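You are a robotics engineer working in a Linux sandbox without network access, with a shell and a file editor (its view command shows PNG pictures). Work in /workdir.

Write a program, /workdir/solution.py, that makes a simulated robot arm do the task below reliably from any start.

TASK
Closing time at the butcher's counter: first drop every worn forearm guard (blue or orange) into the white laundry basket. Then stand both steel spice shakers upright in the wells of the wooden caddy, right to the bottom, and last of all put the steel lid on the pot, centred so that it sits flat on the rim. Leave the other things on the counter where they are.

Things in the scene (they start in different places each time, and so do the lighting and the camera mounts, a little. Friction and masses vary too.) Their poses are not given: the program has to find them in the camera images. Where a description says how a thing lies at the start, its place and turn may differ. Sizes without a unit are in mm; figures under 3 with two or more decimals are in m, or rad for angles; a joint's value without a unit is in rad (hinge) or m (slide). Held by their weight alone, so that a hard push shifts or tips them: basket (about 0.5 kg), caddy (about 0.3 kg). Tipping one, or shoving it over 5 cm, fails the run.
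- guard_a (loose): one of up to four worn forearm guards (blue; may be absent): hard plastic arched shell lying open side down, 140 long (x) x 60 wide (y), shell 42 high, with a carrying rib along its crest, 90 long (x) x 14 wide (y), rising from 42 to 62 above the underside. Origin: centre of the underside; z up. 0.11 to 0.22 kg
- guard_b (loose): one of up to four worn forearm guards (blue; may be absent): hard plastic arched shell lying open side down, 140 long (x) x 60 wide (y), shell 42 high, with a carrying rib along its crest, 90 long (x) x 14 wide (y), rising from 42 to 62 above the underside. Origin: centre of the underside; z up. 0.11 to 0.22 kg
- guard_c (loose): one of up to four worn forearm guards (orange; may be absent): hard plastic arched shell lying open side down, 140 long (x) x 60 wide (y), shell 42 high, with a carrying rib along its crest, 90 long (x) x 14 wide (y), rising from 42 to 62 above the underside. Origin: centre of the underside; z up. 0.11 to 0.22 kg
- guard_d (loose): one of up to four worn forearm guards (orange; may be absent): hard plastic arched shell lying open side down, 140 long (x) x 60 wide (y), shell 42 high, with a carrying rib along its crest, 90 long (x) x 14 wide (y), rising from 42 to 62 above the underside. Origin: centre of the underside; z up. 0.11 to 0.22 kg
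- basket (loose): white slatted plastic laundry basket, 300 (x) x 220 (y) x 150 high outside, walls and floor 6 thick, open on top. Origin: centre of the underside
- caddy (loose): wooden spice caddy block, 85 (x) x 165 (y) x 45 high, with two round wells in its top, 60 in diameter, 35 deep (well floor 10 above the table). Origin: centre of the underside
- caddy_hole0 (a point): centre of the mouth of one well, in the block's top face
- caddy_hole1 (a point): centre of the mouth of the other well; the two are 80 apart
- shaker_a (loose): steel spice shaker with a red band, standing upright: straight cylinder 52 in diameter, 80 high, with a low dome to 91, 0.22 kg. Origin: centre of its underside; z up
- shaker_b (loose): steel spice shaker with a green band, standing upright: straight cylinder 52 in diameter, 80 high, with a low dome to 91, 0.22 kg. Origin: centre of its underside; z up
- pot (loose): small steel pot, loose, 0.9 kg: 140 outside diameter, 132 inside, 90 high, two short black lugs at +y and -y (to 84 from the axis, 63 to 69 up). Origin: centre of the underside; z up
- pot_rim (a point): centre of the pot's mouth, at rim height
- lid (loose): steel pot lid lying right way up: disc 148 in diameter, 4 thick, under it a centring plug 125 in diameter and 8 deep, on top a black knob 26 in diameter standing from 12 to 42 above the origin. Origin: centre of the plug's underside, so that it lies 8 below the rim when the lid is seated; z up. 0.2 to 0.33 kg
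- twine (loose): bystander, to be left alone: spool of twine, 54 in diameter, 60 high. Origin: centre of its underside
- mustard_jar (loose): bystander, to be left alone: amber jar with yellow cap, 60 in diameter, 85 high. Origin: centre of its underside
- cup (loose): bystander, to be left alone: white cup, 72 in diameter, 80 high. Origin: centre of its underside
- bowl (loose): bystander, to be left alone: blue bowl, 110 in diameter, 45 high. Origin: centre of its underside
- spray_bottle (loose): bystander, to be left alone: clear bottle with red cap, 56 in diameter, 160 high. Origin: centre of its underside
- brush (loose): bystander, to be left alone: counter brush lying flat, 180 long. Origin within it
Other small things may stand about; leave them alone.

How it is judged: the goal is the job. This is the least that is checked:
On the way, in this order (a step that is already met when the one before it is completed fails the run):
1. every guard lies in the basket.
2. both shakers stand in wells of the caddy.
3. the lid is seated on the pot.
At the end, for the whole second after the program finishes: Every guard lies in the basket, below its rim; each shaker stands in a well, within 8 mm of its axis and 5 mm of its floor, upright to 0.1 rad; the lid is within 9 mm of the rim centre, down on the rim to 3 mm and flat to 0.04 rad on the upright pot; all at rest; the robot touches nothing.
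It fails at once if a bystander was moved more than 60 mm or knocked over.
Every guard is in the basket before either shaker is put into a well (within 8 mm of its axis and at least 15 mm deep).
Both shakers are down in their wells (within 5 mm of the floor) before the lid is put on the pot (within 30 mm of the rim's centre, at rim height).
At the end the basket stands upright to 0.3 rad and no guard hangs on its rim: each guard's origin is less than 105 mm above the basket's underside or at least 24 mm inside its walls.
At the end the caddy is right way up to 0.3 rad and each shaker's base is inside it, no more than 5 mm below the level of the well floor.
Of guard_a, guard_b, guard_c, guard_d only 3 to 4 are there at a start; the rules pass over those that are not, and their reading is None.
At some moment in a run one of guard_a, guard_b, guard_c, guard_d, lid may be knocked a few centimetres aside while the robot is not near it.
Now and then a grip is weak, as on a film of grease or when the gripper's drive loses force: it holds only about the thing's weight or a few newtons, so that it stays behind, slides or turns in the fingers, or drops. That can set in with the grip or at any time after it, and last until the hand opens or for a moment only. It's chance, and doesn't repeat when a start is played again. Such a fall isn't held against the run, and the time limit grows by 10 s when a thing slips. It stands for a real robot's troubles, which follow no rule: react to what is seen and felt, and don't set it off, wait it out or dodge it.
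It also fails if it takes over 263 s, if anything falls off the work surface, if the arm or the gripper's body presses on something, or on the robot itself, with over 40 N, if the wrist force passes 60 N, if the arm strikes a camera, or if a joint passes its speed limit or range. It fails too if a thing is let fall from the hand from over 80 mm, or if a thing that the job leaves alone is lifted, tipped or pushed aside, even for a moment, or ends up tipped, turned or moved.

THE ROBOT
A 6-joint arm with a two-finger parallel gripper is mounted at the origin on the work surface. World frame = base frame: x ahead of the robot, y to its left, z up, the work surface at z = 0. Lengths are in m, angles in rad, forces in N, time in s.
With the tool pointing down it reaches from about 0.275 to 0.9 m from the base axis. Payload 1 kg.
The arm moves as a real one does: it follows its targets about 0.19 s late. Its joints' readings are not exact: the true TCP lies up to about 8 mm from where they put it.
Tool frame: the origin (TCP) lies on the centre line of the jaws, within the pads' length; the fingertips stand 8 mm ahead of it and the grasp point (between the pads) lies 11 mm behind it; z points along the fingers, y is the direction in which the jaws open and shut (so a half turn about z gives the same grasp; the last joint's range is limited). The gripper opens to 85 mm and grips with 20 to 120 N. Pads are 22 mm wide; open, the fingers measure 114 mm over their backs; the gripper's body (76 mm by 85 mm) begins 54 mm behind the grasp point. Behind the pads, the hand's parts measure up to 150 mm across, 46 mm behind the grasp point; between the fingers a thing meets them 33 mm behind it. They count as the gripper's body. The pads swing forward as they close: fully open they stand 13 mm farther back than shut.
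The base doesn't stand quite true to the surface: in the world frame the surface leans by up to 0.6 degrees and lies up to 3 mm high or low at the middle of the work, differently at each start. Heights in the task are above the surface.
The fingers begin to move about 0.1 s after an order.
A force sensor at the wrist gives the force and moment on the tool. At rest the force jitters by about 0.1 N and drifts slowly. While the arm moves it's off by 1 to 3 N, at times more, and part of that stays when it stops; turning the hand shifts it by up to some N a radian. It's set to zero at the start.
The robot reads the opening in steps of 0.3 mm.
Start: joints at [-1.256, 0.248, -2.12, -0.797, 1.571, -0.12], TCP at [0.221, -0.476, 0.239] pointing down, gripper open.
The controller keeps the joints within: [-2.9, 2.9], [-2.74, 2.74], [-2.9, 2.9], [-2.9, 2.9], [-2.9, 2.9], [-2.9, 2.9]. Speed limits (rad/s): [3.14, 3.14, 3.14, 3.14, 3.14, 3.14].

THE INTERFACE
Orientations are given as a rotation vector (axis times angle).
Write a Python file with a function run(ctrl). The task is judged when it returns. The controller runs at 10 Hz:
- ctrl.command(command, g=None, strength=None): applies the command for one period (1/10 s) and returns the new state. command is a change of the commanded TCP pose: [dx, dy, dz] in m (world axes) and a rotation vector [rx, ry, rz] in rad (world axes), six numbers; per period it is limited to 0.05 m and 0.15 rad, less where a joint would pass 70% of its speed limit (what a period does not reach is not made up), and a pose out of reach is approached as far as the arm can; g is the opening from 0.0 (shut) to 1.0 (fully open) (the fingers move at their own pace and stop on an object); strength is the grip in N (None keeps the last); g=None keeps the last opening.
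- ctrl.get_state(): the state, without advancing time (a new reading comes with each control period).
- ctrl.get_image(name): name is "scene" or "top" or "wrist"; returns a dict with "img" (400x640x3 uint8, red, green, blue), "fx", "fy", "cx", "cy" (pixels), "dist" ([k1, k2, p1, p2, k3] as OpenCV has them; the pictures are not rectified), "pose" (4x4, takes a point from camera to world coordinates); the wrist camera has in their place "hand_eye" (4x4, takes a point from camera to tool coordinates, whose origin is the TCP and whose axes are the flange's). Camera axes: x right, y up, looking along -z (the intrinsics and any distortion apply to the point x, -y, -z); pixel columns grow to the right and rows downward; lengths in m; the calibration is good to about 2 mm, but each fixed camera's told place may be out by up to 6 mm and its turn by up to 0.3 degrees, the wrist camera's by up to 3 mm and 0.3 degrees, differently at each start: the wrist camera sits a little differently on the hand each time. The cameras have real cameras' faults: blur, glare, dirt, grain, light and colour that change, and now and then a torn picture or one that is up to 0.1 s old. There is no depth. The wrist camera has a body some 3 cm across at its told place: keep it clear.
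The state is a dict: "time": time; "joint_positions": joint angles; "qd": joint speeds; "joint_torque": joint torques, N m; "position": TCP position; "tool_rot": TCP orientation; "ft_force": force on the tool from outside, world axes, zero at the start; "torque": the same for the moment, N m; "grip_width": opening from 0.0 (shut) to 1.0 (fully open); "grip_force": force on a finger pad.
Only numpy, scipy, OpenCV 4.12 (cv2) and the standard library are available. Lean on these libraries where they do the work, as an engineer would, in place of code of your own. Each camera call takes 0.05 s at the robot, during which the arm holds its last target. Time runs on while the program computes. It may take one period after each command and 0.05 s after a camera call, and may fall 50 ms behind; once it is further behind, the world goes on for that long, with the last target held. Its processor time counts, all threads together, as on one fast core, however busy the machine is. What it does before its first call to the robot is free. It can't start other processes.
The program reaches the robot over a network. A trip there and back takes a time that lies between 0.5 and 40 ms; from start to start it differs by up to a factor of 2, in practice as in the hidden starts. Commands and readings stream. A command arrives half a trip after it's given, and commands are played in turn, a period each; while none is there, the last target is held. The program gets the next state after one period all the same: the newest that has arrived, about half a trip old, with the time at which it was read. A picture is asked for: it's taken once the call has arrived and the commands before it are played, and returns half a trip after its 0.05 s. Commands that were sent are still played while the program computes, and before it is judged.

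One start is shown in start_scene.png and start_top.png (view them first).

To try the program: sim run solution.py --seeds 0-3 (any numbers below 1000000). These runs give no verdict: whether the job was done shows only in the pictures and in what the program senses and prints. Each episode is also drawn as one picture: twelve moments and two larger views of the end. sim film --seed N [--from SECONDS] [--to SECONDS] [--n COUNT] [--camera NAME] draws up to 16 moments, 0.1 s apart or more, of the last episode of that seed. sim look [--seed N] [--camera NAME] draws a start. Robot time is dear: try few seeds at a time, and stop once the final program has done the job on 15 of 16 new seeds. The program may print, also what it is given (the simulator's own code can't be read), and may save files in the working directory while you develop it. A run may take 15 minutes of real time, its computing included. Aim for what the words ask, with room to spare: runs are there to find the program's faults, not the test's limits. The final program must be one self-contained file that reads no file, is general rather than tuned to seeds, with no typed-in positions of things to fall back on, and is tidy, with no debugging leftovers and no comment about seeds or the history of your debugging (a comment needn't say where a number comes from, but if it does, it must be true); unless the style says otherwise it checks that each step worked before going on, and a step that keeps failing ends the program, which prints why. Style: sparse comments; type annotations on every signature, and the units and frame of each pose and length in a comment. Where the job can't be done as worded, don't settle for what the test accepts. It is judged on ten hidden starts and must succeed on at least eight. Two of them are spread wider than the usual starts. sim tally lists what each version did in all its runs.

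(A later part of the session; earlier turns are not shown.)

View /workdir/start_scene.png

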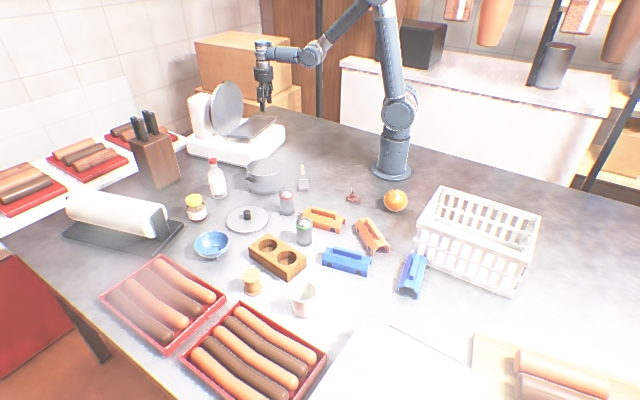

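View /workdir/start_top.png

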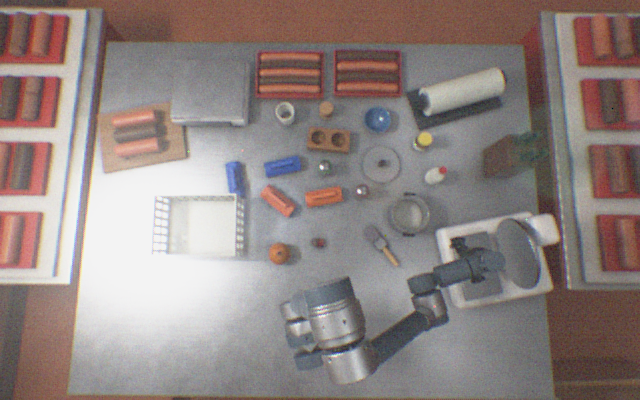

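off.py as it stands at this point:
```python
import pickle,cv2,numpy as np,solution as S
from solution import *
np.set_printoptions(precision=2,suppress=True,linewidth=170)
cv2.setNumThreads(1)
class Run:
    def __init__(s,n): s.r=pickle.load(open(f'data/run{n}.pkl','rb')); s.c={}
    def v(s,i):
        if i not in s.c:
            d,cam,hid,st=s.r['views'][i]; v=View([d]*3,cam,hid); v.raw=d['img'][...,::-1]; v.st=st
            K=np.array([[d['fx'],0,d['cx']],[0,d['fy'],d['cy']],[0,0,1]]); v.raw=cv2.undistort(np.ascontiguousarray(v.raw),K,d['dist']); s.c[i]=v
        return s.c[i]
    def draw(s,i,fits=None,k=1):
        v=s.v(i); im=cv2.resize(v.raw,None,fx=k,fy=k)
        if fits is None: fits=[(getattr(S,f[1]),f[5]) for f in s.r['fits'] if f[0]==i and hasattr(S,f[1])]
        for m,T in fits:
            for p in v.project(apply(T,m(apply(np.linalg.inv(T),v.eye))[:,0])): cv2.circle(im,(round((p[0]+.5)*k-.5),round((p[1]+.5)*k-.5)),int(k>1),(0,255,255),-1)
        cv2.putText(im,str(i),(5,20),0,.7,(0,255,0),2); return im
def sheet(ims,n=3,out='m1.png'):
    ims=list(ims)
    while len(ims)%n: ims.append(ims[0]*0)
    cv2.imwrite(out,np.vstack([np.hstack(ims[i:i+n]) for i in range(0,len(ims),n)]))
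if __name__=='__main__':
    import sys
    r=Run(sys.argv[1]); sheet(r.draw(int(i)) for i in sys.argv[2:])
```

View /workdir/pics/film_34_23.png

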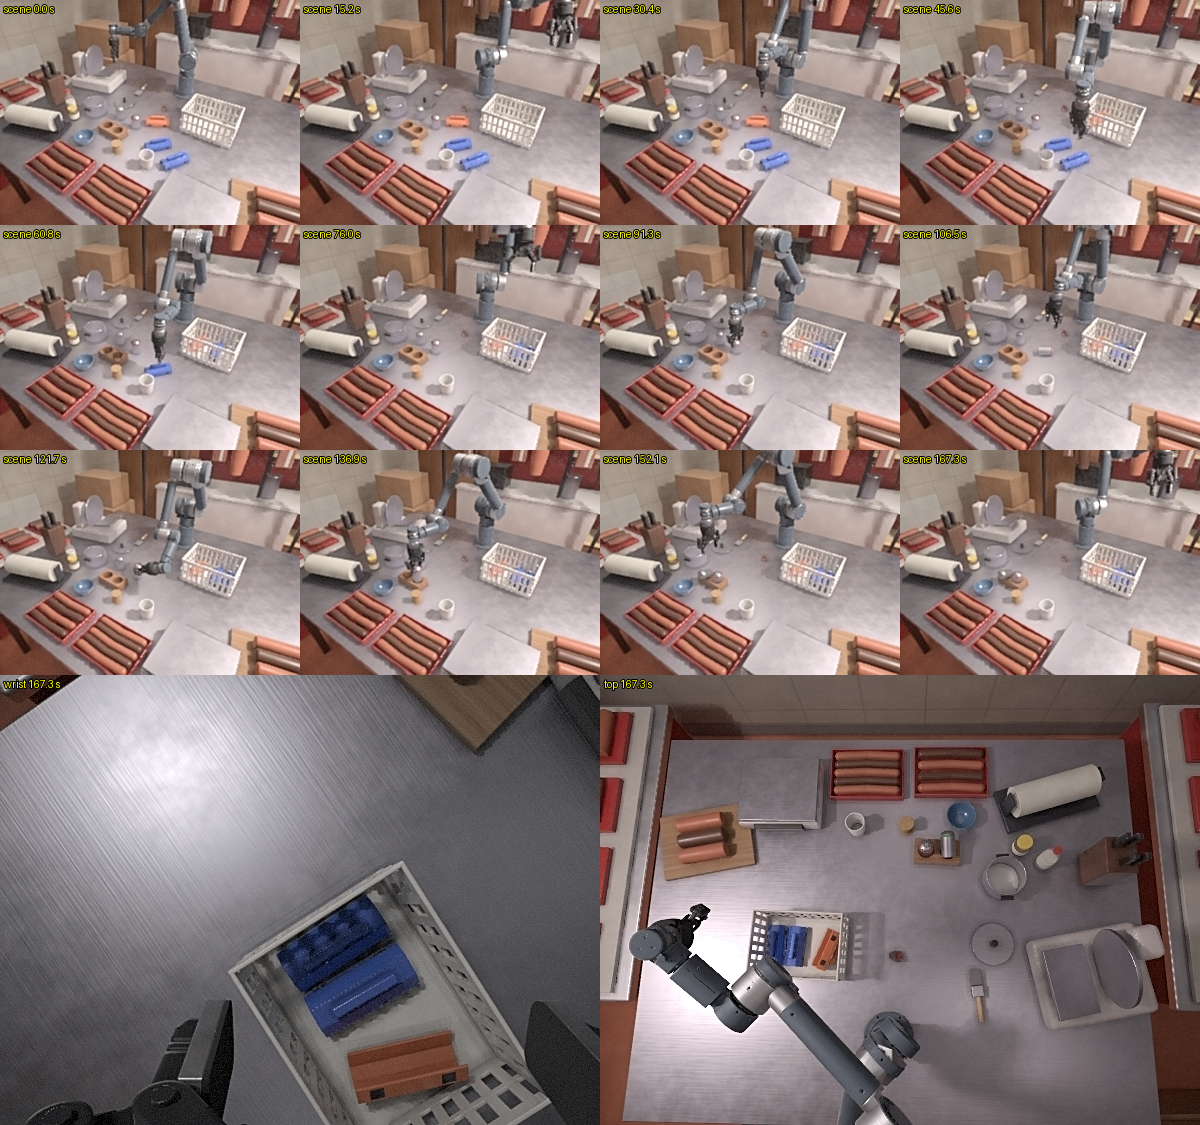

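```bash
cd /workdir && awk '/^seed 23/,/^seed 24/' out.txt | tail -60; python3 - <<'E'
from off import *
r=Run(23); print(len(r.r['views']))
n=len(r.r['views'])
r2=Run(25); m=len(r2.r['views'])
sheet([r.draw(n-7),r.draw(n-6),r.draw(n-4),r2.draw(m-1)],2)
E
```

View /workdir/m1.png

```text
          v29 lying_shaker 0.27 at [449.4  62.2  39.1] d [ 2.3  0.7 -2.6] up [ 0.59 -0.81] 0.09s
          v29 lying_shaker 0.61 at [538.6 -58.5  28.2] d [ -1.6   1.4 -13.5] up [-0.58  0.81] 0.08s
          v29 lying_shaker 0.20 at [533.1 130.   67.2] d [-6.4 -9.1 25.5] up [ 0.4  -0.92] 0.08s
          v29 lying_shaker 0.18 at [608.1  13.8  34.2] d [-7.9  7.2 -7.5] up [-0.36  0.93] 0.08s
          choose room 30 polar [ 2.22 -0.43 -0.31] off 1
          choose room 32 polar [-1.72 -1.01  0.27] off 58
          creep 38.0 of 38
          creep 22.8 of 35
          v30 shaker 0.71 at [536.2 -66.9   1.1] d [ -0.4   3.5 -14.6] up [0. 0.] 0.02s
          v31 caddy 0.63 at [ 650.  -162.3   -1.5] d [0.1 0.1 0. ] up [0. 0.] 0.17s
          choose room 34 polar [-1.51  0.    0.  ] off 0
          creep 38.0 of 38
          creep 62.0 of 72
          v32 shaker 0.71 at [ 653.3 -122.5   11.6] d [ 0.6  1.9 -4.1] up [0. 0.] 0.02s
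     141.6 s  red shaker stands in a well
          choose room 27 polar [-1.33  0.    0.  ] off 0
          v33 caddy 0.62 at [ 649.9 -162.4   -1.5] d [-0.1 -0.1  0. ] up [0. 0.] 0.13s
          v34 shaker 0.71 at [ 514.2 -215.6   -0.4] d [  0.2   3.9 -16.1] up [0. 0.] 0.02s
          choose room 43 polar [-1.24  0.    0.  ] off 0
          creep 38.0 of 38
       DROP shaker 149.7167 [ 0.608 -0.21   0.13 ]
     150.0 s  the green shaker slipped
          v35 shaker 0.13 at [ 709.9 -206.3   37.9] d [ -2.  -12.7  22.1] up [0. 0.] 0.02s
          v35 lying_shaker 0.36 at [ 619.4 -206.2   48.1] d [-0.7 -8.5  6.4] up [0.99 0.17] 0.09s
          v35 lying_shaker 0.18 at [ 771.8 -179.7   61.2] d [ 0.1 -2.  19.5] up [-0.98 -0.19] 0.08s
          v35 lying_shaker -0.03 at [ 457.  -102.5   65.7] d [ 23.6 -18.9  24. ] up [0.99 0.17] 0.08s
          v35 lying_shaker 0.05 at [590.  -85.3  27.5] d [  3.6  -1.7 -14.3] up [-0.99  0.15] 0.08s
          v36 shaker 0.15 at [ 708.9 -204.4   57. ] d [  1.  -10.7  41.2] up [0. 0.] 0.02s
          v36 lying_shaker 0.35 at [ 621.4 -206.7   59. ] d [11.3 -9.  17.2] up [0.98 0.21] 0.09s
          v36 lying_shaker 0.15 at [ 768.2 -177.1   45.9] d [6.4 0.6 4.1] up [-0.95 -0.32] 0.08s
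          v36 lying_shaker 0.07 at [ 318.9 -271.1   68.7] d [ 29.5 -11.4  27. ] up [1.   0.03] 0.10s
          v36 lying_shaker 0.03 at [ 425.8 -247.8    6.5] d [-16.6  11.8 -35.2] up [-1.  -0.1] 0.12s
          v37 shaker 0.16 at [ 709.3 -187.7   29.2] d [-4.8  5.7 13.5] up [0. 0.] 0.02s
          v37 lying_shaker 0.40 at [ 634.2 -202.5   57.5] d [ 3.4 -1.7 15.7] up [0.98 0.19] 0.09s
          v37 lying_shaker 0.30 at [ 782.5 -175.2   61.6] d [ 0.1  5.7 19.9] up [-0.98 -0.19] 0.08s
          v37 lying_shaker 0.10 at [ 375.5 -139.2   26.8] d [  8.   -7.4 -15. ] up [ 0.72 -0.7 ] 0.09s
          v37 lying_shaker 0.10 at [ 480.9 -249.5   18.9] d [  5.3  -9.6 -22.9] up [-0.63  0.77] 0.08s
          v38 shaker 0.15 at [ 718.1 -193.5  -24.4] d [ 12.    0.1 -40.1] up [0. 0.] 0.02s
          v38 lying_shaker 0.36 at [ 616.  -205.5   41. ] d [-1.7  5.5 -0.8] up [1.   0.07] 0.09s
          v38 lying_shaker 0.16 at [ 785.9 -178.9    7.3] d [ 16.5  12.2 -34.5] up [-0.95 -0.3 ] 0.09s
          v38 lying_shaker 0.09 at [ 161.1 -276.8   58.6] d [18.4 -5.7 16.9] up [1.   0.04] 0.10s
          v38 lying_shaker 0.13 at [ 295.8 -293.5   54.5] d [ 1.4 -2.4 12.8] up [-0.99  0.1 ] 0.09s
          v39 shaker 0.17 at [ 697.7 -162.2   63. ] d [-6.3 30.2 47.2] up [0. 0.] 0.02s
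          v39 lying_shaker 0.34 at [ 616.6 -231.8   16.2] d [  4.2 -19.5 -25.5] up [ 1.   -0.07] 0.09s
          v39 lying_shaker 0.18 at [ 767.8 -203.8   73.2] d [ 2.4  8.6 31.5] up [-1.   -0.02] 0.08s
          v39 lying_shaker 0.04 at [182.3 409.9  74. ] d [ 32.4 -12.7  32.2] up [ 0.99 -0.16] 0.10s
          v39 lying_shaker 0.16 at [305.3 414.1  38.4] d [ 2.4 -8.5 -3.4] up [-1.    0.04] 0.08s
          v40 lying_shaker 0.01 at [ 72.1 634.1  37.2] d [ 9.4  2.2 -4.5] up [ 0.98 -0.18] 0.10s
          v40 lying_shaker -0.01 at [237.9 610.7  76.6] d [ 22.2 -21.2  34.9] up [-1.   -0.09] 0.09s
          v40 lying_shaker 0.06 at [470.1 -57.7  14.7] d [ 12.2 -16.3 -27. ] up [0.81 0.59] 0.08s
          v40 lying_shaker 0.07 at [585.9  27.7  52.2] d [-4.6 -7.4 10.5] up [-0.88 -0.47] 0.08s
          v41 lying_shaker 0.09 at [580.3 212.2   9.5] d [ 12.9  -1.5 -32.3] up [ 0.99 -0.15] 0.09s
          v41 lying_shaker 0.04 at [710.1 219.4  41. ] d [-10.2   5.8  -0.8] up [-0.99  0.11] 0.10s
          v41 lying_shaker 0.09 at [130.  385.8  74.7] d [25.3  6.2 33. ] up [0.59 0.81] 0.08s
          v41 lying_shaker 0.07 at [209.2 492.6  34.3] d [-3.7  4.9 -7.5] up [-0.83 -0.56] 0.08s
    stopped: cannot find the green shaker
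    key 22125
seed 24: ran (189.78 s, 14.53 s of it while the program computed)
seed 23 drawn, picture: /workdir/pics/film_34_23.png
seed 24 drawn, picture: /workdir/pics/film_34_24.png
42
```

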